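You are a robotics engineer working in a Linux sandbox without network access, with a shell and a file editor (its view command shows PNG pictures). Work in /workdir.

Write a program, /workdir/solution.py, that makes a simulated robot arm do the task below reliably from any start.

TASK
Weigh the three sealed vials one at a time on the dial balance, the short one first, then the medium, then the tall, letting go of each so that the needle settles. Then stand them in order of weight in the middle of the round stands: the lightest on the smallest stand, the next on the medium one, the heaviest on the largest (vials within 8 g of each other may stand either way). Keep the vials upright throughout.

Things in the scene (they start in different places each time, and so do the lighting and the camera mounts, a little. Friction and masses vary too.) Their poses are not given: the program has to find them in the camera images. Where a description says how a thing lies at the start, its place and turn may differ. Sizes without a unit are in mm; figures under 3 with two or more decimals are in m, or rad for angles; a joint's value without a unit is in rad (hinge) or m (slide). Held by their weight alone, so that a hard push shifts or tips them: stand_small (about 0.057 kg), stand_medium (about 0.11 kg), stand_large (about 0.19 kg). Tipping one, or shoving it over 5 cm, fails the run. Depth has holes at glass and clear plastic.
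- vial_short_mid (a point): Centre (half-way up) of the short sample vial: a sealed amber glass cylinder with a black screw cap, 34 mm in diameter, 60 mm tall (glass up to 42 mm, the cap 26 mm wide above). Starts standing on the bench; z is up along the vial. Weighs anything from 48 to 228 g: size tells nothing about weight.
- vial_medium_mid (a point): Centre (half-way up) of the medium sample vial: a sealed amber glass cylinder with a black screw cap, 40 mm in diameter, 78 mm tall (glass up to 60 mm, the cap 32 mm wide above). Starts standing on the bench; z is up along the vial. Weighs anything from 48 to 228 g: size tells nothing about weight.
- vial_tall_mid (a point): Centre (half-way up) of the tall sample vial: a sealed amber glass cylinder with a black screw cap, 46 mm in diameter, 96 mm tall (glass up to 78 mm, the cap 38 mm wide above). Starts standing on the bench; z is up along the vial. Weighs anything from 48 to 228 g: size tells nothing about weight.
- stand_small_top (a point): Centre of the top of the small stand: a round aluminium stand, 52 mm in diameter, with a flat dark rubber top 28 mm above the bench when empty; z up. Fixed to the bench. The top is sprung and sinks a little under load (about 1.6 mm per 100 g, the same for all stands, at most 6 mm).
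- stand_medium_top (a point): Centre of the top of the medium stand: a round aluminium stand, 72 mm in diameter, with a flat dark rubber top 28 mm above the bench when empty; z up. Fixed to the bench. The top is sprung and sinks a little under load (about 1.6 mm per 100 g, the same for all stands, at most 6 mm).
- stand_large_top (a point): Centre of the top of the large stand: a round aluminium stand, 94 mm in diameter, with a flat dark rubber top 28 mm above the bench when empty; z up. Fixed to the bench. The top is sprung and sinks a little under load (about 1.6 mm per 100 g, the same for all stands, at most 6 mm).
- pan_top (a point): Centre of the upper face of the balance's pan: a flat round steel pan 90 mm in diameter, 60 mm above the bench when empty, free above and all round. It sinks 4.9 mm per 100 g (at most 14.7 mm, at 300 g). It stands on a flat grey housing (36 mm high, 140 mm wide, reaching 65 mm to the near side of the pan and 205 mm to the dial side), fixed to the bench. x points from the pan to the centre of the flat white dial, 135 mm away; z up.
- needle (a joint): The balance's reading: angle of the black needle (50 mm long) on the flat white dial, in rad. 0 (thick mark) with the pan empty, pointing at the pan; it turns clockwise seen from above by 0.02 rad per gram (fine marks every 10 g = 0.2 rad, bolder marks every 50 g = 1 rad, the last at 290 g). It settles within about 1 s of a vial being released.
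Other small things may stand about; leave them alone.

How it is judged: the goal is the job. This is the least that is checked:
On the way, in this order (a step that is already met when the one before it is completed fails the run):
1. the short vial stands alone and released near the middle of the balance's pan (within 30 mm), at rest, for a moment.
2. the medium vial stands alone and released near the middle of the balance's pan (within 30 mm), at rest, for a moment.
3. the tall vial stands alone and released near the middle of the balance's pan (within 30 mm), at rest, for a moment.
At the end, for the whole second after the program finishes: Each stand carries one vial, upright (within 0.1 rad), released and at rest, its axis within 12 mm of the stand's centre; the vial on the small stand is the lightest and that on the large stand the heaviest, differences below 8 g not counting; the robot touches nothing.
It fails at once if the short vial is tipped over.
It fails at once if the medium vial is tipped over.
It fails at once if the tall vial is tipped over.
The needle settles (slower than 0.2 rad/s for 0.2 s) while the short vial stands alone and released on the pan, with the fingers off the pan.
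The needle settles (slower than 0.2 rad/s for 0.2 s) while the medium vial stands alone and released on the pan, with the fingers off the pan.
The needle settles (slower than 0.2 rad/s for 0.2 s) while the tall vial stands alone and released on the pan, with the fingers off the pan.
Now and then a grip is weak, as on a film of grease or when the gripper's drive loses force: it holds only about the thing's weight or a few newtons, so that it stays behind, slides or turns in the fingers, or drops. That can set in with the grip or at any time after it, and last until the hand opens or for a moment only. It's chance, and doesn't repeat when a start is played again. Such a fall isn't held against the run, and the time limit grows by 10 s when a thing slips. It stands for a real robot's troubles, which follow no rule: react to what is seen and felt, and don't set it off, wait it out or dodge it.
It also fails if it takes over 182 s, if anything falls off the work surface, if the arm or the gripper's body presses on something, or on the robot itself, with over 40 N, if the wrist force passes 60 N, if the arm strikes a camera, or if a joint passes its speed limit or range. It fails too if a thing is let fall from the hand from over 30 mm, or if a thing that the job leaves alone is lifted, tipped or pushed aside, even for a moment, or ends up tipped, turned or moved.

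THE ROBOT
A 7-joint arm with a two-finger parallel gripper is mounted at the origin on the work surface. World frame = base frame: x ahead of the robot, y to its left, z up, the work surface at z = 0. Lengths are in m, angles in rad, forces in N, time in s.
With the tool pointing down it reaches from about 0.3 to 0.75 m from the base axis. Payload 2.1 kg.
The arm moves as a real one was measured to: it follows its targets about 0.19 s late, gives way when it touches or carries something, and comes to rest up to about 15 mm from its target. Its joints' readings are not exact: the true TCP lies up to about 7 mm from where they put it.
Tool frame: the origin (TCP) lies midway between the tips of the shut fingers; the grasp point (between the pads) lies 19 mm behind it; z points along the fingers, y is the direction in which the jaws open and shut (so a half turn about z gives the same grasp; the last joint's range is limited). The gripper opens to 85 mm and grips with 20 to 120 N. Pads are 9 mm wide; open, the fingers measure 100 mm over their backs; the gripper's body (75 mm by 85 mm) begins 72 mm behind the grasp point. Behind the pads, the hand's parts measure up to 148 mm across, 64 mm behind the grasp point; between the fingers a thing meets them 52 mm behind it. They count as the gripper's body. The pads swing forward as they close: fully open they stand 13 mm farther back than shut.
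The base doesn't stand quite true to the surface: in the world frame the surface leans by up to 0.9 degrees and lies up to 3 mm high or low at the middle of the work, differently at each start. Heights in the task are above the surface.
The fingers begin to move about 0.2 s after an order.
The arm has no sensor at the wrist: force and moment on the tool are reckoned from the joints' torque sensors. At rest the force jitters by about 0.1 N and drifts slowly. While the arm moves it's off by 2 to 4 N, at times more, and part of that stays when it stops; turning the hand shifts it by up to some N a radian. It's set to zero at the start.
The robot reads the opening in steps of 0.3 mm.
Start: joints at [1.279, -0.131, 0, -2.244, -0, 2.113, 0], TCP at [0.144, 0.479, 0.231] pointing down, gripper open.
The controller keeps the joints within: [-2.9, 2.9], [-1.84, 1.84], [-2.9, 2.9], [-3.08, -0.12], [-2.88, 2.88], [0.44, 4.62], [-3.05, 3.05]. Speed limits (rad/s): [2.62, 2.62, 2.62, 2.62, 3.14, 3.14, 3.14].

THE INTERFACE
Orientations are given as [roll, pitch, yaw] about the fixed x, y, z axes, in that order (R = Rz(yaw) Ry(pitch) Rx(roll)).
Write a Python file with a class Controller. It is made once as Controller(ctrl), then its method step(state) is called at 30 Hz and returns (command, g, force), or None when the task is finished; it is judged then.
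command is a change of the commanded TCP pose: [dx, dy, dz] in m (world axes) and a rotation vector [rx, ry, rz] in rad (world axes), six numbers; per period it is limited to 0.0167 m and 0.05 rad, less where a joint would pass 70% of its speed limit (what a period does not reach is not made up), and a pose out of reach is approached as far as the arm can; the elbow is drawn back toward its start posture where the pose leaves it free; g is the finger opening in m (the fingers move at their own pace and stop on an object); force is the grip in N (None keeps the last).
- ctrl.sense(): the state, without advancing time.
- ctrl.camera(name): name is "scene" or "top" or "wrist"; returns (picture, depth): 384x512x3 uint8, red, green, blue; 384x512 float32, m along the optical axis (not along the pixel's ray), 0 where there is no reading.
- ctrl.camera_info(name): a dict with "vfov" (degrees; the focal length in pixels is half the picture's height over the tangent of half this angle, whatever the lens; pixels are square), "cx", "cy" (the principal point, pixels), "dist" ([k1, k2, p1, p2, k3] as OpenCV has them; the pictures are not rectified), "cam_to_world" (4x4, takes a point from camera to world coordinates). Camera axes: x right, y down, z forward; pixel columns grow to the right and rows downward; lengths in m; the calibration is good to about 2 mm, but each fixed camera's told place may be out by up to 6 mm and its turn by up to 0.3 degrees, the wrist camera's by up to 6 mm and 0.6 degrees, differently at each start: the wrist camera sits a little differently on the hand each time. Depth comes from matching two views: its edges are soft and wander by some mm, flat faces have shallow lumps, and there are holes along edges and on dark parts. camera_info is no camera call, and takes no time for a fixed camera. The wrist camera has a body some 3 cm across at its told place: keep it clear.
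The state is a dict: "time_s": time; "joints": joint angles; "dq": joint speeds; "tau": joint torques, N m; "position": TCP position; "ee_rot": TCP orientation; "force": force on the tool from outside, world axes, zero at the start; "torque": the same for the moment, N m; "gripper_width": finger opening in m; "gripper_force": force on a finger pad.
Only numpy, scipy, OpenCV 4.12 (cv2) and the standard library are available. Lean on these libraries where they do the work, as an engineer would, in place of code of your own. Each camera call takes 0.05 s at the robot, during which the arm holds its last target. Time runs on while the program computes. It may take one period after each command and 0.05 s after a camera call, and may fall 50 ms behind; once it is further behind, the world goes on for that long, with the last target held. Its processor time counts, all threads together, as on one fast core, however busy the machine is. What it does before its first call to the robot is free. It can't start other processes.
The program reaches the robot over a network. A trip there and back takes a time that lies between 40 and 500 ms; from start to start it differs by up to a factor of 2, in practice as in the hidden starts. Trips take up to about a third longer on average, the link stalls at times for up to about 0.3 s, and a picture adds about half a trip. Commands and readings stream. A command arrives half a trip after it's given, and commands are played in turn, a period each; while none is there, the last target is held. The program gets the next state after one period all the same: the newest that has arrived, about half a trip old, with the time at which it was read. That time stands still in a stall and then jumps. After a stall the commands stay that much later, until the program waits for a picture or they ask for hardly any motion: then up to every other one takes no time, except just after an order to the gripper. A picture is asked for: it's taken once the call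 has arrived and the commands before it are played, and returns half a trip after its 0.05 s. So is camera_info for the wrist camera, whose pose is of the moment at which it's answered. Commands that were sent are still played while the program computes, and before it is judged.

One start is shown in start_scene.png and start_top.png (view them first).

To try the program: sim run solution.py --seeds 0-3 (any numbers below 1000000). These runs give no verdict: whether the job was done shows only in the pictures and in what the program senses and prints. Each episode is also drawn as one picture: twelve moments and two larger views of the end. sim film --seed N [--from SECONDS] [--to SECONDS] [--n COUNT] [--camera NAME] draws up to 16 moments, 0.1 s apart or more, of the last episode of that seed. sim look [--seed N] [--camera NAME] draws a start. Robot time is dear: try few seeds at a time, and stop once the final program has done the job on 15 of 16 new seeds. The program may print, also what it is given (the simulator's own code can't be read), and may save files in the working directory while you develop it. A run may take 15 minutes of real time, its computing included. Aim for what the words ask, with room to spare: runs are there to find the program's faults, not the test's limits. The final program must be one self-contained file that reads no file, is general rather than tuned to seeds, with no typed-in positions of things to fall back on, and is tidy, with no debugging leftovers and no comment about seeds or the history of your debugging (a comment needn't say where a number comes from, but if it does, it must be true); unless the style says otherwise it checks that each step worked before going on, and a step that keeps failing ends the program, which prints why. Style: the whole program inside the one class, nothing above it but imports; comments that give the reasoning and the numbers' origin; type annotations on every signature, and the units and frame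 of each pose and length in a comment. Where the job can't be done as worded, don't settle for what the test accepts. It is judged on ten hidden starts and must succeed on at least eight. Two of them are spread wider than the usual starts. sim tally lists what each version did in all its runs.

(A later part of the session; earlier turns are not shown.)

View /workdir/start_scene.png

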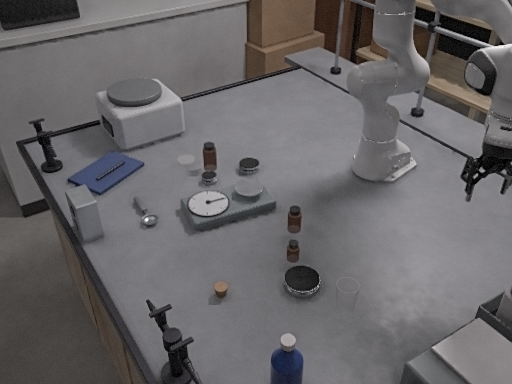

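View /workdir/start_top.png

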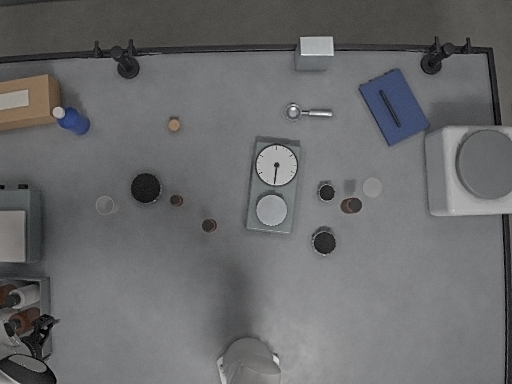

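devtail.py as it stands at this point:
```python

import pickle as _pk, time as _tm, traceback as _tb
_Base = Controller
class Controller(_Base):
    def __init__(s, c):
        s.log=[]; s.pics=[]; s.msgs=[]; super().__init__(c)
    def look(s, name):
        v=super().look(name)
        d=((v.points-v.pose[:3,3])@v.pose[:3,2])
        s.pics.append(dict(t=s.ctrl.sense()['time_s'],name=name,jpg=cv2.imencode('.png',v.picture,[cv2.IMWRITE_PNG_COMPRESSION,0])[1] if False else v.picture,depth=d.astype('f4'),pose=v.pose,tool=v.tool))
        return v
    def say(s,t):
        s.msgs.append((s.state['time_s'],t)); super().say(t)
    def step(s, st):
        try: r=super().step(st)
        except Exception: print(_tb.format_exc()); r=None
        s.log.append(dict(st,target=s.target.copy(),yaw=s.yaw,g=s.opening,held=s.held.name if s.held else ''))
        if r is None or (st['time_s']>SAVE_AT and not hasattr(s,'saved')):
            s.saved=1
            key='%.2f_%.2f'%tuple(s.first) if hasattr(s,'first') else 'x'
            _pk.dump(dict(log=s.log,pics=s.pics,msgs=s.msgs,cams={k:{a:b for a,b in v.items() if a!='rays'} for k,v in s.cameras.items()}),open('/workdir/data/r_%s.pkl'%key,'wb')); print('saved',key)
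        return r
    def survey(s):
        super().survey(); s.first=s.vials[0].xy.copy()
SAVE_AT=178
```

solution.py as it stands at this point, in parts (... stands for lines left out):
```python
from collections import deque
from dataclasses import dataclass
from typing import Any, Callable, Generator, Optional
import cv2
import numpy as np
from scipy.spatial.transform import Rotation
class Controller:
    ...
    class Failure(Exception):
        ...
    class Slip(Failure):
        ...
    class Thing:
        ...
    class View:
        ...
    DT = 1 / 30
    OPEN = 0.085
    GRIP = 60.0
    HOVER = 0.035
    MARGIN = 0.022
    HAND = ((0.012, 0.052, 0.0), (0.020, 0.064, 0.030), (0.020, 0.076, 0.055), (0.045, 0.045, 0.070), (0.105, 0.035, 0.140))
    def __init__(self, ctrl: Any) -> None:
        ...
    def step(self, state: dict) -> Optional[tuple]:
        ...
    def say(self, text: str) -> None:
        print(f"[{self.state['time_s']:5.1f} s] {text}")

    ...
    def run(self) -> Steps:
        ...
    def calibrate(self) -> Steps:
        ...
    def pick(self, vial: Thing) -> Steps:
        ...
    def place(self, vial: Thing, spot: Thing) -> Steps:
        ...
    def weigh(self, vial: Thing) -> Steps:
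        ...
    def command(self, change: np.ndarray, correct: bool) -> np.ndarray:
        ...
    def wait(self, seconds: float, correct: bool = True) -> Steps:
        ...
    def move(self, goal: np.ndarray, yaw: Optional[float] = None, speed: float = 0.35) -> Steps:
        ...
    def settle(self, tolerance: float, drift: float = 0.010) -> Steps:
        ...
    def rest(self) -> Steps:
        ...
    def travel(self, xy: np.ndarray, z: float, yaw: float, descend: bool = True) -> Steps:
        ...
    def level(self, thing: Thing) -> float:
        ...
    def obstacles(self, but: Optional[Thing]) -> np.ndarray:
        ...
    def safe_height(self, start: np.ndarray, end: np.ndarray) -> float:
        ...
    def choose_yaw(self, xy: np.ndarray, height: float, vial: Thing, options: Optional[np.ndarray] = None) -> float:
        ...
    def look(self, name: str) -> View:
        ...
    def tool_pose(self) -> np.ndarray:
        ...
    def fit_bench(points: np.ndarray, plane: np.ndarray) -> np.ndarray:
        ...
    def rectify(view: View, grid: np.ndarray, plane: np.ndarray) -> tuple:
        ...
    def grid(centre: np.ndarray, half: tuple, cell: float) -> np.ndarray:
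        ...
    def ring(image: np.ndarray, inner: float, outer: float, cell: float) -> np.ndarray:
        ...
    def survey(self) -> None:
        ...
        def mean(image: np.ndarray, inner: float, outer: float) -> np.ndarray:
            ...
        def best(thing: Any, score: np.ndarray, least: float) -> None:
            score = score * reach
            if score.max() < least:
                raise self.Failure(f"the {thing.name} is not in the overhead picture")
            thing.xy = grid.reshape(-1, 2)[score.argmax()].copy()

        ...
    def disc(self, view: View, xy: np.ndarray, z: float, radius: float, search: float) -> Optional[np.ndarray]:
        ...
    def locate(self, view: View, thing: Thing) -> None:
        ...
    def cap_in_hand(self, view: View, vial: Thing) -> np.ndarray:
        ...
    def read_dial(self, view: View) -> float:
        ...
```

```bash
cd /workdir; cat > solution.py <<'E'
from collections import deque
from dataclasses import dataclass
from typing import Any, Generator, Optional

import cv2
import numpy as np
from scipy.spatial.transform import Rotation


class Controller:
    """Weighs three vials on the dial balance and stands them in order of weight.

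    The overhead camera finds everything once and maps the clutter. It and the joint readings are
    each some mm out, so whatever is gripped or loaded is measured again by the wrist camera from
    just above it, where the arm's own error cancels. The job is one generator that yields a
    command per period, so it reads from top to bottom.

    Units are m, rad, s and N unless a name says grams. "World" is the base frame as the joint
    readings give it. "Tool" has its origin at the TCP, z along the fingers and y along the jaws'
    travel. The tool always points down, so its pose is a world position and a yaw.
    """

    Steps = Generator[np.ndarray, None, Any]  # yields commands: world [dx, dy, dz, rx, ry, rz]

    class Failure(Exception):
        """A step did not work; the text says why."""

    @dataclass(eq=False)
    class Thing:
        """An upright cylinder with a flat round top; with no size, a spot on the bench."""

        name: str
        radius: float = 0.0  # m, of the top face
        height: float = 0.0  # m, from foot to top face
        body: float = 0.0  # m, greatest radius
        xy: Optional[np.ndarray] = None  # m, world: its axis
        base: float = 0.0  # m above the bench: what it stands on
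        z: Optional[float] = None  # m, world: its top face, once the wrist camera has seen it

    @dataclass
    class View:
        """One camera shot."""

        picture: np.ndarray  # RGB
        points: np.ndarray  # m, world, one per pixel; NaN where there is no depth
        lens: dict  # the camera's info, with its matrix "K" (pixels)
        pose: np.ndarray  # 4x4, m: camera to world
        tool: np.ndarray  # 4x4, m: tool to world

    DT = 1 / 30  # s, the control period
    TRIES = 4  # attempts at one step before giving up
    GRIP = 60.0  # N: over 25 times the heaviest vial's weight
    HOVER = 0.035  # m from the fingertips down to a cap that is being looked at
    PLAY = 0.017  # m between each open pad and the glass: more than the arm strays on the way down
    MARGIN = 0.025  # m of air above obstacles: the maps' error plus the arm's sag on the move
    CELL = 0.006  # m, the side of a cell of the obstacle map
    # The open hand as boxes about the tool axis, m: half size along tool x and y, and height of the
    # underside above the TCP. Pads, finger joints, knuckles, body, camera; all on the generous side.
    HAND = ((0.012, 0.050, 0.0), (0.020, 0.064, 0.030), (0.020, 0.076, 0.055),
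            (0.045, 0.045, 0.070), (0.105, 0.035, 0.140))

    def __init__(self, ctrl: Any) -> None:
        self.ctrl = ctrl
        # Sizes in m, from the task's description; the dial's radius and height were measured.
        self.vials = [self.Thing("short vial", 0.013, 0.060, 0.017),
                      self.Thing("medium vial", 0.016, 0.078, 0.020),
                      self.Thing("tall vial", 0.019, 0.096, 0.023)]
        self.stands = [self.Thing("small stand", 0.026, 0.028, 0.026),
                       self.Thing("medium stand", 0.036, 0.028, 0.036),
                       self.Thing("large stand", 0.047, 0.028, 0.047)]
        self.pan = self.Thing("pan", 0.045, 0.060, 0.045)
        self.dial = self.Thing("dial", 0.055, 0.040, 0.055)

        self.cells = self.grid(np.array([0.5, 0.0]), (0.45, 0.75), self.CELL)  # m, world xy
        self.clutter = np.zeros(self.cells.shape[:2], np.float32)  # m above the bench, per cell
        self.bench = np.zeros(3)  # the overhead camera's bench: world z = bench . [x, y, 1], m
        self.lift = 0.0  # m by which the wrist camera last saw the bench above that plane
        self.dial_yaws = np.zeros(2)  # rad, world: tool yaws that show the dial from over the pan
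        self.lenses: dict = {}
        self.mount = np.eye(4)  # m: wrist camera to tool

        self.state = ctrl.sense()
        self.fresh = True  # False while the link stalls and the state is an old one
        self.target = self.state["position"].copy()  # m, world: where the TCP is meant to be
        self.yaw = float(self.state["ee_rot"][2])  # rad, world: where tool x is meant to point
        self.trail = deque([np.r_[self.target, self.yaw]] * 22, maxlen=22)  # the last 0.7 s of both
        self.opening = 0.085  # m, ordered
        self.held: Optional[Controller.Thing] = None
        self.cap = np.zeros(3)  # m, tool: the middle of the held vial's top face
        self.width: Optional[float] = None  # m, the opening to expect while a grip is watched
        self.job = self.run()

    def step(self, state: dict) -> Optional[tuple]:
        self.fresh = state["time_s"] > self.state["time_s"]
        self.state = state
        try:
            return next(self.job), self.opening, self.GRIP
        except StopIteration:
            self.say("Done.")
        except self.Failure as why:
            self.say(f"Giving up: {why}.")
        return None

    def say(self, text: str) -> None:
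        print(f"[{self.state['time_s']:5.1f} s] {text}")

    # ------------------------------------------------------------------------------ the job

    def run(self) -> Steps:
        yield from self.insist(self.survey)
        yield from self.insist(self.calibrate)
        grams = {}
        for vial in self.vials:
            home = self.Thing("bench", xy=vial.xy.copy())
            yield from self.insist(self.transfer, vial, self.pan)
            grams[vial] = yield from self.insist(self.weigh, vial)
            # Its stand is unknown until all are weighed, so it waits where it stood: a free spot.
            if vial is not self.vials[-1]:
                yield from self.insist(self.transfer, vial, home)
        stand_of = dict(zip(sorted(grams, key=grams.get), self.stands))
        for vial in reversed(self.vials):  # the tall one first: the hand is still over it
            yield from self.insist(self.transfer, vial, stand_of[vial])

    def insist(self, action: Any, *arguments: Any) -> Steps:
        """Runs a step until it works, at most TRIES times."""
        for _ in range(self.TRIES):
            try:
                return (yield from action(*arguments))
            except self.Failure as why:
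                reason = why
                self.say(f"Trouble: {why}.")
                self.width = None
                yield from self.wait(0.1)
        raise self.Failure(f"{action.__name__} failed {self.TRIES} times, lastly because {reason}")

    def calibrate(self) -> Steps:
        """Finds how far the wrist camera sits sideways from its told place.

        That error turns with the hand while the pan stays put, so two looks at the pan, 2.6 rad
        of yaw apart and from about the range of all later looks, give both.
        """
        xy, z = self.pan.xy.copy(), self.level(self.pan) + 0.07  # m, world
        seen, turns = [], []
        for side in (1.3, -1.3):
            yield from self.travel(xy, z, np.arctan2(xy[1], xy[0]) + side)
            yield from self.settle()
            view = self.look("wrist")
            seen.append(self.find(view, self.pan))
            turns.append(view.tool[:2, :2])
        error = np.linalg.solve(turns[0] - turns[1], (seen[0] - seen[1])[:2])  # m, tool
        if np.linalg.norm(error) > 0.013:  # well beyond the stated 6 mm and 0.6 degrees
            raise self.Failure("two looks at the pan disagree")
        self.mount[:2, 3] -= error
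        along = self.dial.xy - self.pan.xy  # m, world
        self.pan.xy, self.pan.z = seen[1][:2] - turns[1] @ error, seen[1][2]
        self.dial.xy = self.pan.xy + along
        # Just past side-on the dial lies in the picture's upper half, clear of the fingers.
        self.dial_yaws = np.arctan2(along[1], along[0]) + np.array([1.8, -1.8])
        self.say(f"DBG mount {error*1e3} lift {self.lift}")

    def transfer(self, vial: Thing, spot: Thing) -> Steps:
        """Stands the vial in the middle of the spot and sees that it is there."""
        if self.held:
            yield from self.rescue(vial)
        else:
            pass
        yield from self.pick(vial)
        yield from self.carry(vial, spot)
        yield from self.set_down(vial, spot)
        yield from self.inspect(vial)
        miss = np.linalg.norm(vial.xy - spot.xy)  # m
        # Well inside what is asked (12 mm on a stand, 30 mm on the pan); the bench has no mark.
        if miss > (0.007 if spot in self.stands else 0.015) and spot.height:
            raise self.Failure(f"the {vial.name} is {miss * 1e3:.0f} mm off the {spot.name}'s middle")
        self.say(f"The {vial.name} is on the {spot.name}, {miss * 1e3:.1f} mm from the aim.")

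    def inspect(self, vial: Thing) -> Steps:
        """Measures a standing vial from where the hand is."""
        yield from self.settle()
        top = self.find(self.look("wrist"), vial)  # m, world
        vial.xy, vial.z = top[:2], top[2]
        self.just_seen = vial

    def pick(self, vial: Thing) -> Steps:
        # The pads take the glass at or above its middle, so the vial hangs upright by itself. The
        # tips stay 16 mm above its foot and the cap 16 mm short of the palm.
        depth = min(0.055, vial.height - 0.016)  # m from the top face down to the TCP
        yaw = self.choose_yaw(vial, vial.xy, vial.base + vial.height - depth)
        self.opening = 2 * (vial.body + self.PLAY)
        if getattr(self, "just_seen", None) is not vial or yaw != self.yaw:
            yield from self.travel(vial.xy, self.level(vial) + self.HOVER, yaw)
            yield from self.inspect(vial)
        self.just_seen = None
        yield from self.move(np.r_[vial.xy, vial.z + 0.015], speed=0.15)
        yield from self.move(np.r_[vial.xy, vial.z - depth], speed=0.11, guard=12.0)
        yield from self.settle((0.002, 0.0035, 0.004))  # tightest across the narrow pads
        self.say(f"DBG grasp {vial.name} {((self.state['position']-self.target)*1e3).round(1)} yaw {yaw:.2f}")

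        self.opening, self.held, self.cap = 0.0, vial, np.array([0.0, 0.0, -depth])
        yield from self.fingers(0.0, 2 * vial.body + 0.002)
        yield from self.wait(0.15, steer=False)
        # A good grip reads 2 to 3 mm less than the glass's diameter.
        if abs(self.state["gripper_width"] - (2 * vial.body - 0.002)) > 0.004:
            raise self.Failure(f"the fingers missed the {vial.name}'s glass")
        self.width = self.state["gripper_width"]

        # A first short lift shows whether it comes along while it is still just above its place.
        yield from self.move(self.target + [0, 0, 0.025], speed=0.1)
        yield from self.wait(0.25)
        cap = self.cap_in_hand(vial)
        self.say(f"DBG held w {self.width*1e3:.1f} f {self.state['gripper_force']:.1f} cap {(cap*1e3).round(1)}")
        if cap[2] > -depth + 0.008 or abs(cap[0]) > 0.009:
            raise self.Failure(f"the {vial.name} sits badly in the fingers")
        self.cap = cap

    def carry(self, vial: Thing, spot: Thing) -> Steps:
        """Brings the held vial's foot to 25 mm above the spot."""
        hang = vial.height + self.cap[2]  # m from the TCP down to the foot
        yaw = self.choose_yaw(vial, spot.xy, spot.height + hang, spot is self.pan)
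        if spot in self.stands:
            # The vial would hide the stand from straight above: stop with the camera over it.
            aside = (spot.radius + 0.015) * np.array([np.cos(yaw), np.sin(yaw)])  # m, world
            yield from self.travel(spot.xy + aside, self.level(spot) + hang + 0.04, yaw, descend=False)
            yield from self.settle()
            top = self.find(self.look("wrist"), spot)  # m, world
            spot.xy, spot.z = top[:2], top[2]
        yield from self.travel(spot.xy, self.level(spot) + hang + 0.025, yaw)

    def set_down(self, vial: Thing, spot: Thing) -> Steps:
        """Lowers the held vial onto the spot below, lets go and backs off upward."""
        self.width = None
        self.cap = self.cap_in_hand(vial)
        touch = self.level(spot) + vial.height + self.cap[2]  # m, world: TCP height at first touch
        xy = spot.xy - self.cap[0] * np.array([np.cos(self.yaw), np.sin(self.yaw)])  # m, world
        yield from self.move(np.r_[xy, touch + 0.006], speed=0.08)
        yield from self.settle((0.0025, 0.0025, 0.003) if spot in self.stands else (0.004, 0.004, 0.003))
        self.say(f"DBG above {spot.name} {((self.state['position']-self.target)*1e3).round(1)} cap {(self.cap*1e3).round(1)}")
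        # The last mm go at 15 mm/s until the support pushes back. The pan is too soft to be felt, so
        # the descent also ends by height; the arm's lag adds about 4 mm, as far as a vial sinks it.
        idle = self.state["force"][2]  # N, world
        for _ in range(60):
            if self.state["force"][2] > idle + 3.5 or self.state["position"][2] < touch - 0.001:
                break
            yield self.command(self.target - [0, 0, 0.015 * self.DT], self.yaw)
        yield from self.wait(0.1, steer=False)
        self.say(f"DBG release {((self.state['position']-np.r_[xy,touch])*1e3).round(1)} dF {self.state['force'][2]-idle:.1f}")
        vial.xy, vial.base, vial.z = spot.xy.copy(), spot.height, self.level(spot) + vial.height
        yield from self.let_go(vial)

    def let_go(self, vial: Thing) -> Steps:
        self.opening = 2 * (vial.body + self.PLAY)
        yield from self.fingers(self.opening - 0.012, 0.1)
        self.held = None
        yield from self.move(np.r_[self.target[:2], max(self.level(vial) + self.HOVER, self.target[2])], speed=0.2)

    def rescue(self, vial: Thing) -> Steps:
        """After a bad grip: gets the vial standing free and finds where it is."""
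        spot = self.nearest_support(vial)
        if self.state["gripper_width"] > 2 * vial.radius - 0.008:
            self.cap = self.cap_in_hand(vial)
            self.say(f"DBG rescue to {spot.name} {spot.xy} cap {self.cap}")
            if np.linalg.norm(spot.xy - self.target[:2]) > 0.015:
                yield from self.travel(spot.xy, self.level(spot) + vial.height + self.cap[2] + 0.02, self.yaw)
            yield from self.set_down(vial, spot)
            return
        xy = self.state["position"][:2].copy()
        self.opening, self.held = 0.085, None
        yield from self.move(np.r_[self.target[:2], max(self.target[2], 0.22)], speed=0.25)
        yield from self.move(np.r_[self.lost, self.target[2]])
        yield from self.settle()
        view = self.look("wrist")
        for base in (0.0, self.stands[0].height, self.dial.height, self.pan.height):
            vial.xy, vial.base, vial.z = self.lost, base, None
            try:
                vial.xy = self.find(view, vial, 0.12)[:2]
                return
            except self.Failure:
                continue
        raise self.Failure(f"the {vial.name} is not standing anywhere near where it fell")

    def weigh(self, vial: Thing) -> Steps:
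        """The vial's grams, once two readings at least 0.2 s apart agree."""
        first = self.read_dial()
        yield from self.wait(0.2)
        second = self.read_dial()
        if abs(second - first) > 1.5:  # 0.03 rad: a settled needle is well under 0.2 rad/s
            raise self.Failure("the needle is still moving")
        self.say(f"The {vial.name} weighs {second:.0f} g. DBG {first:.1f} sunk {(self.pan.z+vial.height-vial.z)*1e3/.049:.0f}")
        return (first + second) / 2

    # ------------------------------------------------------------------------------- motion

    def command(self, target: np.ndarray, yaw: float, steer: bool = True) -> np.ndarray:
        """The command that moves on to a target (m, world) and yaw (rad, world).

        Joint friction leaves the arm several mm short, so its error is integrated into the
        command. The arm is 0.2 to 0.7 s behind, depending on the link; only what lies outside
        the targets of that span counts as error, so mere lag winds nothing up.
        """
        if self.width is not None and (self.state["gripper_width"] < self.width - 0.003
                                       or self.state["gripper_force"] < self.GRIP / 3):
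            self.lost = self.state["position"][:2].copy()
            raise self.Failure(f"the grip on the {self.held.name} gave way DBG {self.state['gripper_width']} {self.state['gripper_force']}")
        command = np.r_[target - self.target, 0.0, 0.0, yaw - self.yaw]
        self.target, self.yaw = target, yaw
        self.trail.append(np.r_[target, yaw])
        if steer and self.fresh:
            due = np.array(self.trail)[:-6]
            turned = (self.state["ee_rot"][2] - yaw + np.pi) % (2 * np.pi) - np.pi
            actual = np.r_[self.state["position"], yaw + turned]
            error = np.clip(actual, due.min(0), due.max(0)) - actual
            tilt = np.cross(self.tool_pose(self.state)[:3, 2], [0.0, 0.0, -1.0])  # rad, world
            # Gains of 2/s and 1/s are stable with that lag; the clips bound the push on a contact.
            command[:3] += 2.0 * self.DT * np.clip(error[:3], -0.008, 0.008)
            command[3:] += 1.0 * self.DT * np.clip(np.r_[tilt[:2], error[3]], -0.03, 0.03)
        return command

    def wait(self, seconds: float, steer: bool = True) -> Steps:
        for _ in range(round(seconds / self.DT)):
            yield self.command(self.target, self.yaw, steer)

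    def fingers(self, least: float, most: float) -> Steps:
        """Holds still until the opening (m) is between two bounds."""
        for _ in range(75):
            if least <= self.state["gripper_width"] <= most:
                return
            yield from self.wait(self.DT, steer=False)
        raise self.Failure("the fingers are blocked")

    def move(self, goal: np.ndarray, yaw: Optional[float] = None, speed: float = 0.4,
             bow: float = 0.0, guard: float = np.inf) -> Steps:
        """Glides to a goal (m, world) and yaw (rad, world) at a peak speed (m/s).

        The path bows to its left by bow (m). An upward push of guard (N) sends it back.
        """
        start, start_yaw, idle = self.target, self.yaw, self.state["force"][2]
        turn = 0.0 if yaw is None else yaw - start_yaw
        length = np.hypot(np.linalg.norm(goal - start), 2.3 * bow)  # m, about the arc's
        # A half cosine, within the speed, 1 m/s^2 and 1.4 rad/s (a command may ask for 1.5).
        seconds = max(np.pi / 2 * length / speed, np.pi * np.sqrt(length / 2), np.pi / 2 * abs(turn) / 1.4)
        count = int(seconds / self.DT) + 1
        shares = (1 - np.cos(np.pi * np.arange(1, count + 1) / count)) / 2
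        for share, xy in zip(shares, self.curve(start[:2], goal[:2], bow, shares)):
            if self.state["force"][2] > idle + guard:
                yield from self.move(start, speed=speed)
                raise self.Failure("the fingers came down on something")
            yield self.command(np.r_[xy, start[2] + share * (goal[2] - start[2])], start_yaw + share * turn)

    @staticmethod
    def curve(start: np.ndarray, end: np.ndarray, bow: float, shares: np.ndarray) -> np.ndarray:
        """Points (m, world xy) at shares of the way along a path that bows left by bow (m)."""
        span = end - start
        left = np.array([-span[1], span[0]]) / max(np.linalg.norm(span), 1e-6)
        return start + np.outer(shares, span) + np.outer(bow * 4 * shares * (1 - shares), left)

    def settle(self, tolerance: tuple = (0.01, 0.01, 0.01)) -> Steps:
        """Waits until the hand is nearly still and within a tolerance (m, tool) of its target."""
        recent: deque = deque(maxlen=4)
        for count in range(150):
            if self.fresh:
                recent.append(np.r_[self.state["position"], self.state["joints"][6], self.state["time_s"]])
                change = recent[-1] - recent[0]
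                # At 12 mm/s a picture and its pose, up to 0.05 s apart, agree to under a mm.
                still = np.linalg.norm(change[:3]) < 0.012 * change[4] and abs(change[3]) < 0.1 * change[4]
                error = (self.state["position"] - self.target) @ self.tool_pose(self.state)[:3, :3]
                slack = max(0.0, count * self.DT - 1.2) * 0.001  # m: stick-slip may hunt for long
                if len(recent) == 4 and still and np.all(abs(error) < np.add(tolerance, slack)):
                    return
            yield from self.wait(self.DT)
        raise self.Failure("the arm does not come to rest at its target")

    def travel(self, xy: np.ndarray, z: float, yaw: float, descend: bool = True) -> Steps:
        """Goes up, across and (if asked) down to xy, z (m, world) and yaw (rad, world)."""
        if np.linalg.norm(xy - self.target[:2]) > 0.015 or abs(yaw - self.yaw) > 0.05:
            bow, safe = self.route(xy, z)
            if safe > self.target[2] + 0.002:
                yield from self.move(np.r_[self.target[:2], safe], speed=0.25)
            yield from self.move(np.r_[xy, safe], yaw, 0.3 if self.held else 0.45, bow)
        if descend and np.linalg.norm(np.r_[xy, z] - self.target) > 0.002:
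            yield from self.move(np.r_[xy, z], speed=0.2)

    # ---------------------------------------------------------------------------- clearance

    def level(self, thing: Thing) -> float:
        """The best knowledge of the height of a thing's top face (m, world)."""
        if thing.z is not None:
            return thing.z
        return self.bench @ np.r_[thing.xy, 1.0] + self.lift + thing.base + thing.height

    def obstacles(self, but: Optional[Thing]) -> np.ndarray:
        """Heights (m above the bench) per cell: the clutter and all vials but one."""
        heights = self.clutter.copy()
        for vial in self.vials:
            if vial is not but:
                inside = np.linalg.norm(self.cells - vial.xy, axis=2) < vial.body + self.CELL / 2
                heights[inside] = vial.base + vial.height
        return heights

    def highest(self, heights: np.ndarray, radius: float) -> np.ndarray:
        """Per cell, the greatest of the heights within a radius (m)."""
        size = 2 * round(radius / self.CELL) + 1
        return cv2.dilate(heights, cv2.getStructuringElement(cv2.MORPH_ELLIPSE, (size, size)))

    def cell_of(self, xy: np.ndarray) -> tuple:
        """The map's indices of points (m, world xy)."""
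        index = np.round((xy - self.cells[0, 0]) / self.CELL).astype(int)
        return tuple(np.clip(index, 0, np.array(self.clutter.shape) - 1).T)

    def route(self, xy: np.ndarray, z: float) -> tuple:
        """The bow (m) and TCP height (m, world, at least z) of a clear way to xy (m, world).

        The hand may turn on the way, so its parts count as discs. Going round a tall thing is
        preferred to going over it, which keeps a vial low and the lifts short.
        """
        heights = self.obstacles(self.held)
        parts = [(np.hypot(x, y), up) for x, y, up in self.HAND]
        if self.held:
            parts.append((self.held.body + 0.005, -self.held.height - self.cap[2]))
        need = np.max([self.highest(heights, radius + 0.018) - up for radius, up in parts], axis=0)
        start = self.target[:2]
        floor = max(self.bench @ np.r_[end, 1.0] for end in (start, xy)) + self.lift  # m, world
        ends = np.linalg.norm([start, xy], axis=1)  # m from the base axis
        options = []
        for bow in np.linspace(-0.4, 0.4, 11) * np.linalg.norm(xy - start):
            path = self.curve(start, xy, bow, np.linspace(0, 1, 100))
            reach = np.linalg.norm(path, axis=1)
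            beyond = max(0.0, min(0.32, *ends) - reach.min(), reach.max() - max(0.72, *ends))
            safe = max(z, floor + need[self.cell_of(path)].max() + self.MARGIN)
            length = np.linalg.norm(np.diff(path, axis=0), axis=1).sum()
            options.append((length + 3 * safe + 100 * beyond, bow, safe))
        return min(options)[1:]

    def choose_yaw(self, vial: Thing, xy: np.ndarray, height: float, for_dial: bool = False) -> float:
        """The yaw (rad, world) that gives the open hand room with its TCP at xy (m, world) and a
        height (m above the bench). Beyond 25 mm of room, the least turning wins."""
        heights = self.obstacles(vial) - height
        near = (np.linalg.norm(self.cells - xy, axis=2) < 0.15) & (heights > -0.008)
        offsets, heights = self.cells[near] - xy, heights[near]
        if for_dial:
            yaws = np.add.outer(self.dial_yaws, [-2 * np.pi, 0.0, 2 * np.pi]).ravel()
        else:
            yaws = self.yaw + 0.15 * np.arange(-40, 41)
        options = []
        for yaw in yaws[abs(yaws - np.arctan2(xy[1], xy[0])) < 2.5]:  # the last joint has 3.05
            local = abs(offsets @ [[np.cos(yaw), -np.sin(yaw)], [np.sin(yaw), np.cos(yaw)]])
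            room = min(np.linalg.norm(np.maximum(local[heights > up - 0.008] - [x, y], 0), axis=1).min(initial=0.025)
                       for x, y, up in self.HAND)
            options.append((room - 0.004 * abs(yaw - self.yaw) - 0.002 * abs(self.dial_yaws - yaw).min(), yaw))
        self.say(f"DBG room {max(options)}") if max(options)[0] < 0.012 else None
        return float(max(options)[1])

    def nearest_support(self, vial: Thing) -> Thing:
        """The closest place to stand the held vial: where it came from, or bare bench."""
        here = self.target[:2]
        heights = self.obstacles(vial)
        bare = (self.highest(heights, vial.body + 0.02) == 0) & (self.highest(heights, 0.09) < 0.045)
        spots = self.cells[bare & (abs(np.linalg.norm(self.cells, axis=2) - 0.52) < 0.2)]
        options = [self.Thing("bench", xy=spots[np.linalg.norm(spots - here, axis=1).argmin()]),
                   self.Thing("place it came from", height=vial.base, xy=vial.xy, z=self.level(vial) - vial.height)]
        return min(options, key=lambda spot: np.linalg.norm(spot.xy - here))

    # ------------------------------------------------------------------------------- vision

    @staticmethod
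    def tool_pose(state: dict) -> np.ndarray:
        """4x4, m: tool to world."""
        pose = np.eye(4)
        pose[:3, :3] = Rotation.from_euler("xyz", state["ee_rot"]).as_matrix()
        pose[:3, 3] = state["position"]
        return pose

    def lens(self, name: str) -> dict:
        """A camera's info, with its matrix and each pixel's ray (camera frame, unit depth)."""
        if name not in self.lenses:
            lens = dict(self.ctrl.camera_info(name))
            focal = 192 / np.tan(np.radians(lens["vfov"]) / 2)  # pixels
            lens["K"] = np.array([[focal, 0, lens["cx"]], [0, focal, lens["cy"]], [0, 0, 1]])
            x, y = cv2.initInverseRectificationMap(lens["K"], lens["dist"], None, np.eye(3), (512, 384), cv2.CV_32FC1)
            lens["rays"] = np.dstack([x, y, np.ones_like(x)])
            self.lenses[name] = lens
        return self.lenses[name]

    def look(self, name: str) -> View:
        lens = self.lens(name)
        picture, depth = self.ctrl.camera(name)
        tool = self.tool_pose(self.ctrl.sense())  # the newest state is as old as the picture
        pose = tool @ self.mount if name == "wrist" else lens["cam_to_world"]
        depth = np.where(depth > 0, depth, np.float32("nan"))
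        return self.View(picture, cv2.transform(lens["rays"] * depth[..., None], pose[:3]), lens, pose, tool)

    @staticmethod
    def grid(centre: np.ndarray, half: tuple, cell: float) -> np.ndarray:
        """World xy (m) of cells (m) within half sizes (m) of a centre; rows go with x."""
        axes = [c + cell * np.arange(-round(h / cell), round(h / cell) + 1) for c, h in zip(centre, half)]
        return np.dstack(np.meshgrid(*axes, indexing="ij"))

    @staticmethod
    def rectify(view: View, grid: np.ndarray, plane: np.ndarray) -> tuple:
        """The view as cast on a plane (world z = plane . [x, y, 1], m), where level discs are true
        circles: per cell the colour, and how far (m) above the plane the thing seen there is."""
        local = (np.dstack([grid, grid @ plane[:2] + plane[2]]) - view.pose[:3, 3]) @ view.pose[:3, :3]
        rays = local[..., :2] / local[..., 2:]
        # OpenCV's lens model, written out because projectPoints is slow for so many points.
        k1, k2, p1, p2, k3 = view.lens["dist"]
        r2 = (rays ** 2).sum(2, keepdims=True)
        rays = rays * (1 + r2 * (k1 + r2 * (k2 + r2 * k3)) + 2 * (rays @ [p2, p1])[..., None]) + r2 * [p2, p1]
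        pixels = (rays * view.lens["K"][0, 0] + view.lens["K"][:2, 2]).astype(np.float32)
        colour = cv2.remap(view.picture, pixels, None, cv2.INTER_LINEAR).astype(np.float32)
        points = cv2.remap(view.points, pixels, None, cv2.INTER_NEAREST, borderValue=(np.nan,) * 3)
        return colour, points[..., 2] - points[..., :2] @ plane[:2] - plane[2]

    @staticmethod
    def ring(image: np.ndarray, inner: float, outer: float, cell: float = 0.002) -> np.ndarray:
        """Per cell (m), the image's mean between an inner and an outer radius (m) around it."""
        size = int(outer / cell) + 1
        distance = np.hypot(*np.mgrid[-size:size + 1, -size:size + 1]) * cell
        kernel = ((distance >= inner) & (distance <= outer)).astype(np.float32)
        return cv2.filter2D(image.astype(np.float32), -1, kernel / kernel.sum())

    def fit_bench(self, points: np.ndarray, plane: np.ndarray) -> np.ndarray:
        """Fits a plane (world z = plane . [x, y, 1], m) to ever closer points (m, world)."""
        design = np.c_[points[:, :2], np.ones(len(points))]
        for band in (0.025, 0.012, 0.006, 0.005):
            near = abs(points[:, 2] - design @ plane) < band
            if near.sum() < 100:
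                raise self.Failure("the bench is not in the picture")
            plane = np.linalg.lstsq(design[near], points[near, 2], rcond=None)[0]
        return plane

    def survey(self) -> Steps:
        """Finds the things from overhead, each as a disc of its known size at its known height."""
        yield from self.wait(self.DT)
        self.mount = np.linalg.inv(self.tool_pose(self.state)) @ self.lens("wrist")["cam_to_world"]
        view = self.look("top")
        points = view.points[::3, ::3].reshape(-1, 3)
        self.bench = self.fit_bench(points[np.all(abs(points[:, :2] - [0.5, 0]) < [0.3, 0.45], axis=1)], np.zeros(3))
        grid = self.grid(np.array([0.5, 0.0]), (0.4, 0.62), 0.002)  # m, world: all the arm can reach
        in_reach = abs(np.linalg.norm(grid, axis=2) - 0.525) < 0.275

        def choose(thing: Controller.Thing, score: np.ndarray, least: float) -> None:
            if score.max() < least:
                raise self.Failure(f"the {thing.name} is not in the overhead picture")
            thing.xy = grid.reshape(-1, 2)[score.argmax()].copy()

        # A cap: a small top with nothing as high around it, better still with amber next to it.
        for vial in self.vials:
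            colour, over = self.rectify(view, grid, self.bench + [0, 0, vial.height])
            top = self.ring(np.nan_to_num(np.exp(-(over / 0.009) ** 2)), 0, vial.radius - 0.002)
            crowd = self.ring(over > -0.015, vial.radius + 0.008, vial.radius + 0.020)
            amber = self.ring(colour[..., 0] > 1.12 * colour[..., 1], vial.radius - 0.002, vial.radius + 0.012)
            choose(vial, (top - 2 * crowd) * np.clip(amber / 0.05, 0.5, 1) * in_reach, 0.2)

        # A stand: dark and colourless up to its radius and no further; its depth may have holes.
        colour, over = self.rectify(view, grid, self.bench + [0, 0, self.stands[0].height])
        grey = colour.mean(2)
        rubber = ((grey < 0.62 * cv2.medianBlur(grey.astype(np.uint8), 101))
                  & (colour.max(2) < 1.2 * colour[..., 1] + 3) & ~(abs(over) > 0.014))
        for stand in self.stands:
            solid = np.clip(self.ring(abs(over) < 0.010, 0, stand.radius - 0.004) / 0.3, 0, 1)
            spill = self.ring(rubber & (over > -0.013), stand.radius + 0.001, stand.radius + 0.009)
            choose(stand, (self.ring(rubber, 0, stand.radius - 0.004) * solid - spill) * in_reach, 0.6)

        # The pan stands free; the dial is white inside a darker rim, 135 mm from it.
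        _, over = self.rectify(view, grid, self.bench + [0, 0, self.pan.height])
        choose(self.pan, (self.ring(abs(over) < 0.011, 0, 0.043) - self.ring(over > -0.010, 0.050, 0.062)) * in_reach, 0.6)
        colour, over = self.rectify(view, grid, self.bench + [0, 0, self.dial.height])
        white = colour.mean(2) / np.median(grey)
        beside = abs(np.linalg.norm(grid - self.pan.xy, axis=2) - 0.135) < 0.012
        choose(self.dial, (self.ring(white, 0.040, 0.056) - self.ring(white, 0.060, 0.068)) * beside, 0.2)
        self.map_clutter(view)

    def map_clutter(self, view: View) -> None:
        """Maps the height of all that stays put, from the overhead view."""
        points = view.points.reshape(-1, 3).astype(float)
        points[:, 2] -= points[:, :2] @ self.bench[:2] + self.bench[2]
        # The bench's depth scatters by about 3 mm. The arm lies in the plane of base axis and TCP.
        across = np.array([self.target[1], -self.target[0]]) / np.linalg.norm(self.target[:2])
        points = points[(points[:, 2] > 0.012) & (abs(points[:, :2] @ across) > 0.11)]
        self.clutter[:] = 0
        np.maximum.at(self.clutter, self.cell_of(points[:, :2]), points[:, 2])

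        colour, over = self.rectify(view, self.cells, self.bench)
        # Things too flat for the depth still show as marks: nothing may be stood on those.
        grey = colour.mean(2)
        marks = abs(grey - cv2.medianBlur(grey.astype(np.uint8), 31)) > 0.25 * grey
        self.clutter[marks & (self.clutter == 0)] = 0.005
        # A hole in the depth away from the known things is clear ware; take it as 90 mm tall.
        holes = cv2.morphologyEx(np.isnan(over).astype(np.uint8), cv2.MORPH_OPEN, np.ones((3, 3), np.uint8))
        count, labels = cv2.connectedComponents(holes)
        for label in range(1, count):
            middle = self.cells[labels == label].mean(0)
            if all(np.linalg.norm(middle - thing.xy) > thing.body + 0.015
                   for thing in self.vials + self.stands + [self.pan, self.dial]):
                self.clutter[labels == label] = np.maximum(self.clutter[labels == label], 0.09)
        for vial in self.vials:  # they move, so obstacles() adds them where they are
            self.clutter[np.linalg.norm(self.cells - vial.xy, axis=2) < vial.body + 0.012] = 0

    def disc(self, view: View, guess: np.ndarray, radius: float, search: float) -> Optional[np.ndarray]:
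        """The middle (m, world) of a level face of a radius (m), if there is one within search (m)
        of a guess (m, world) and 9 mm of its height. Glare hides a cap's colour, so depth decides."""
        grid = self.grid(guess[:2], (radius + search + 0.012,) * 2, 0.002)
        _, over = self.rectify(view, grid, np.array([0, 0, guess[2]]))
        level = abs(over) < 0.009
        score = self.ring(level, 0, radius - 0.002) - self.ring(level, radius + 0.003, radius + 0.010)
        score[np.linalg.norm(grid - guess[:2], axis=2) > search] = 0
        if score.max() < 0.4:
            return None
        xy = grid.reshape(-1, 2)[score.argmax()]
        z = guess[2] + np.nanmedian(over[np.linalg.norm(grid - xy, axis=2) < radius - 0.002])

        # Now finely, at the face's own height: the hull bridges the holes that dark faces have.
        grid = self.grid(xy, (radius + 0.010,) * 2, 0.001)
        _, over = self.rectify(view, grid, np.array([0, 0, z]))
        face = ((abs(over) < 0.004) & (np.linalg.norm(grid - xy, axis=2) < radius + 0.007)).astype(np.uint8)
        face = cv2.morphologyEx(face, cv2.MORPH_CLOSE, np.ones((3, 3), np.uint8))
        face = cv2.morphologyEx(face, cv2.MORPH_OPEN, np.ones((5, 5), np.uint8))
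        if not face.any():
            return None
        face = cv2.fillConvexPoly(face, cv2.convexHull(cv2.findNonZero(face)), 1) > 0
        if abs(np.sqrt(face.sum() / np.pi) * 0.001 - radius) > 0.005:
            return None
        return np.r_[grid[face].mean(0), z]

    def find(self, view: View, thing: Thing, search: float = 0.03) -> np.ndarray:
        """The middle (m, world) of a thing's top in a wrist view, within search (m) of its place."""
        plane = self.fit_bench(view.points[::6, ::6].reshape(-1, 3), self.bench + [0, 0, self.lift])
        self.lift = (plane - self.bench) @ np.r_[thing.xy, 1.0]
        sunk = 0.007 if thing.base == self.pan.height else 0.0  # m: a vial sinks the pan 2 to 11 mm
        z = plane @ np.r_[thing.xy, 1.0] + thing.base + thing.height - sunk
        top = self.disc(view, np.r_[thing.xy, z], thing.radius, search)
        if top is None:
            raise self.Failure(f"the {thing.name} is not seen where it should be")
        return top

    def cap_in_hand(self, vial: Thing) -> np.ndarray:
        """The middle (m, tool) of the held vial's top face; the jaws fix its y at 0."""
        view = self.look("wrist")
        local = cv2.transform(view.points, np.linalg.inv(view.tool)[:3])
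        view.points[~(abs(local[..., 1]) < vial.radius)] = np.nan  # the pads pass the cap's level
        between = local[(np.hypot(local[..., 0], local[..., 1]) < 0.7 * vial.radius) & (abs(local[..., 2] + 0.03) < 0.036)]
        top = None
        if len(between) > 30:
            top = self.disc(view, view.tool[:3] @ np.r_[np.median(between, axis=0), 1.0], vial.radius, 0.015)
        if top is None:
            raise self.Failure(f"the {vial.name}'s cap is not seen between the fingers")
        return (top - view.tool[:3, 3]) @ view.tool[:3, :3] * [1, 0, 1]

    def read_dial(self) -> float:
        """The grams that the needle shows: its clockwise turn from pointing at the pan."""
        grid = self.grid(self.dial.xy, (0.08, 0.08), 0.001)
        z = self.pan.z - self.pan.height + self.dial.height + 0.003  # m, world: the needle's level
        grey = self.rectify(self.look("wrist"), grid, np.array([0, 0, z]))[0].mean(2)
        hub = self.ring(grey, 0.012, 0.040, 0.001) - self.ring(grey, 0, 0.007, 0.001)  # black on white
        hub[np.linalg.norm(grid - self.dial.xy, axis=2) > 0.025] = 0
        row, column = np.unravel_index(hub.argmax(), hub.shape)
        # From 20 to 44 mm out, between the hub and the marks, only the needle is dark.
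        shade = cv2.warpPolar(grey, (44, 720), (float(column), float(row)), 44,
                              cv2.INTER_LINEAR | cv2.WARP_FILL_OUTLIERS)[:, 20:].mean(1)
        dark = np.maximum((np.median(shade) + shade.min()) / 2 - shade, 0)
        angles = np.arange(720) * np.pi / 360
        needle = dark @ np.c_[np.sin(angles), np.cos(angles)]  # world xy: rows go with x
        if shade.min() >= 0.7 * np.median(shade) or np.linalg.norm(needle) < 0.98 * dark.sum():
            raise self.Failure("no single needle shows on the dial")
        zero = self.pan.xy - grid[row, column]
        grams = (np.arctan2(zero[1], zero[0]) - np.arctan2(needle[1], needle[0])) % (2 * np.pi) / 0.02
        if not 35 < grams < 245:
            raise self.Failure(f"the dial shows {grams:.0f} g, but a vial has 48 to 228 g")
        return float(grams)
E
sed -i 's/s.cameras.items/s.lenses.items/; s/super().survey(); s.first/yield from super().survey(); s.first/' devtail.py
cat > off.py <<'E'
import pickle,glob,time,cv2,numpy as np
from solution import Controller
class C:
    def __init__(s,d):s.d=d
    def sense(s):return s.d['state']
    def camera(s,n):return s.d[n]
    def camera_info(s,n):return s.d[n+'_info']
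o=[]
for fn in sorted(glob.glob('data/p_*')):
    c=Controller(C(pickle.load(open(fn,'rb'))));t=time.process_time();list(c.survey());t1=time.process_time()
    c.target=np.r_[c.vials[2].xy,.1];c.held=c.vials[2];c.cap=np.array([0,0,-.055]);r=c.route(c.pan.xy,.126);t2=time.process_time();y=c.choose_yaw(c.vials[0],c.vials[0].xy,.016)
    print(round(t1-t,2),round(t2-t1,3),round(time.process_time()-t2,3),np.round(r,3),y,[v.xy.round(2).tolist() for v in c.vials+c.stands+[c.pan,c.dial]])
    im=cv2.applyColorMap(np.clip(np.sqrt(c.obstacles(None)/.2)*255,0,255).astype('u1'),cv2.COLORMAP_TURBO);im[c.cell_of(c.curve(c.target[:2],c.pan.xy,r[0],np.linspace(0,1,40)))]=255
    o.append(cv2.resize(im[::-1,::-1],None,fx=2.4,fy=2.4,interpolation=0))
cv2.imwrite('m.png',np.vstack([np.hstack(o[i:i+3]) for i in range(0,12,3)]))
E
python3 off.py
```

View /workdir/m.png

```text
0.69 0.021 0.007 [0.    0.131] 1.2789984339840563 [[0.5, 0.22], [0.38, 0.22], [0.3, -0.33], [0.51, 0.15], [0.54, -0.2], [0.68, -0.17], [0.6, 0.05], [0.73, 0.01]]
[  0.0 s] DBG room (np.float64(-0.002558002016465422), np.float64(1.279001008232711))
0.76 0.023 0.008 [0.    0.133] 1.279001008232711 [[0.48, -0.38], [0.48, 0.26], [0.65, -0.16], [0.6, 0.32], [0.51, -0.24], [0.45, 0.39], [0.48, 0.08], [0.6, 0.11]]
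[  0.0 s] DBG room (np.float64(0.010400366071470699), np.float64(0.6790048750811036))
0.65 0.018 0.007 [0.    0.141] 0.6790048750811036 [[0.67, 0.21], [0.4, 0.25], [0.53, 0.2], [0.48, -0.29], [0.38, -0.38], [0.38, -0.24], [0.54, 0.07], [0.67, 0.03]]
0.66 0.019 0.006 [0.    0.137] 0.678962551542167 [[0.49, 0.1], [0.42, -0.11], [0.58, -0.34], [0.59, 0.31], [0.45, 0.26], [0.33, -0.3], [0.53, -0.12], [0.67, -0.11]]
[  0.0 s] DBG room (np.float64(0.006650904112412582), np.float64(0.9790047151212595))
0.64 0.018 0.006 [0.    0.141] 0.9790047151212595 [[0.52, 0.33], [0.5, -0.28], [0.4, -0.15], [0.44, 0.33], [0.58, -0.33], [0.53, 0.14], [0.55, -0.1], [0.68, -0.13]]
0.8 0.021 0.007 [0.035 0.143] 1.279000106541302 [[0.42, 0.05], [0.48, 0.27], [0.48, -0.43], [0.46, -0.1], [0.5, -0.19], [0.48, 0.41], [0.58, -0.01], [0.72, -0.01]]
[  0.0 s] DBG room (np.float64(0.011509709833862635), np.float64(1.5790049738175325))
0.84 0.015 0.006 [0.    0.133] 1.5790049738175325 [[0.47, 0.3], [0.45, -0.17], [0.37, 0.21], [0.54, -0.15], [0.59, 0.19], [0.47, -0.41], [0.54, -0.01], [0.67, -0.03]]
0.82 0.024 0.008 [0.    0.131] 0.22899895687060634 [[0.43, -0.07], [0.56, -0.37], [0.46, 0.25], [0.41, -0.3], [0.42, 0.09], [0.5, 0.35], [0.56, -0.06], [0.69, -0.08]]
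[  0.0 s] DBG room (np.float64(0.009828502082970703), np.float64(1.878994850153155))
0.72 0.016 0.006 [0.    0.135] 1.878994850153155 [[0.52, -0.27], [0.4, 0.13], [0.46, 0.2], [0.29, 0.34], [0.46, -0.23], [0.33, -0.4], [0.5, 0.02], [0.63, 0.04]]
0.8 0.025 0.007 [0.    0.132] 1.279007260498859 [[0.44, -0.21], [0.45, 0.38], [0.35, 0.37], [0.36, 0.24], [0.64, -0.21], [0.43, -0.34], [0.62, 0.05], [0.75, 0.07]]
[  0.0 s] DBG room (np.float64(0.003091391129211806), np.float64(0.679001985096583))
0.78 0.025 0.008 [0.    0.141] 0.679001985096583 [[0.46, -0.22], [0.55, -0.22], [0.39, 0.27], [0.46, 0.19], [0.41, -0.14], [0.46, 0.35], [0.61, -0.01], [0.74, -0.04]]
0.83 0.014 0.005 [0.    0.135] 1.2789915180641145 [[0.53, -0.17], [0.47, 0.2], [0.43, -0.37], [0.46, -0.28], [0.49, 0.37], [0.35, 0.24], [0.56, 0.08], [0.69, 0.05]]
```

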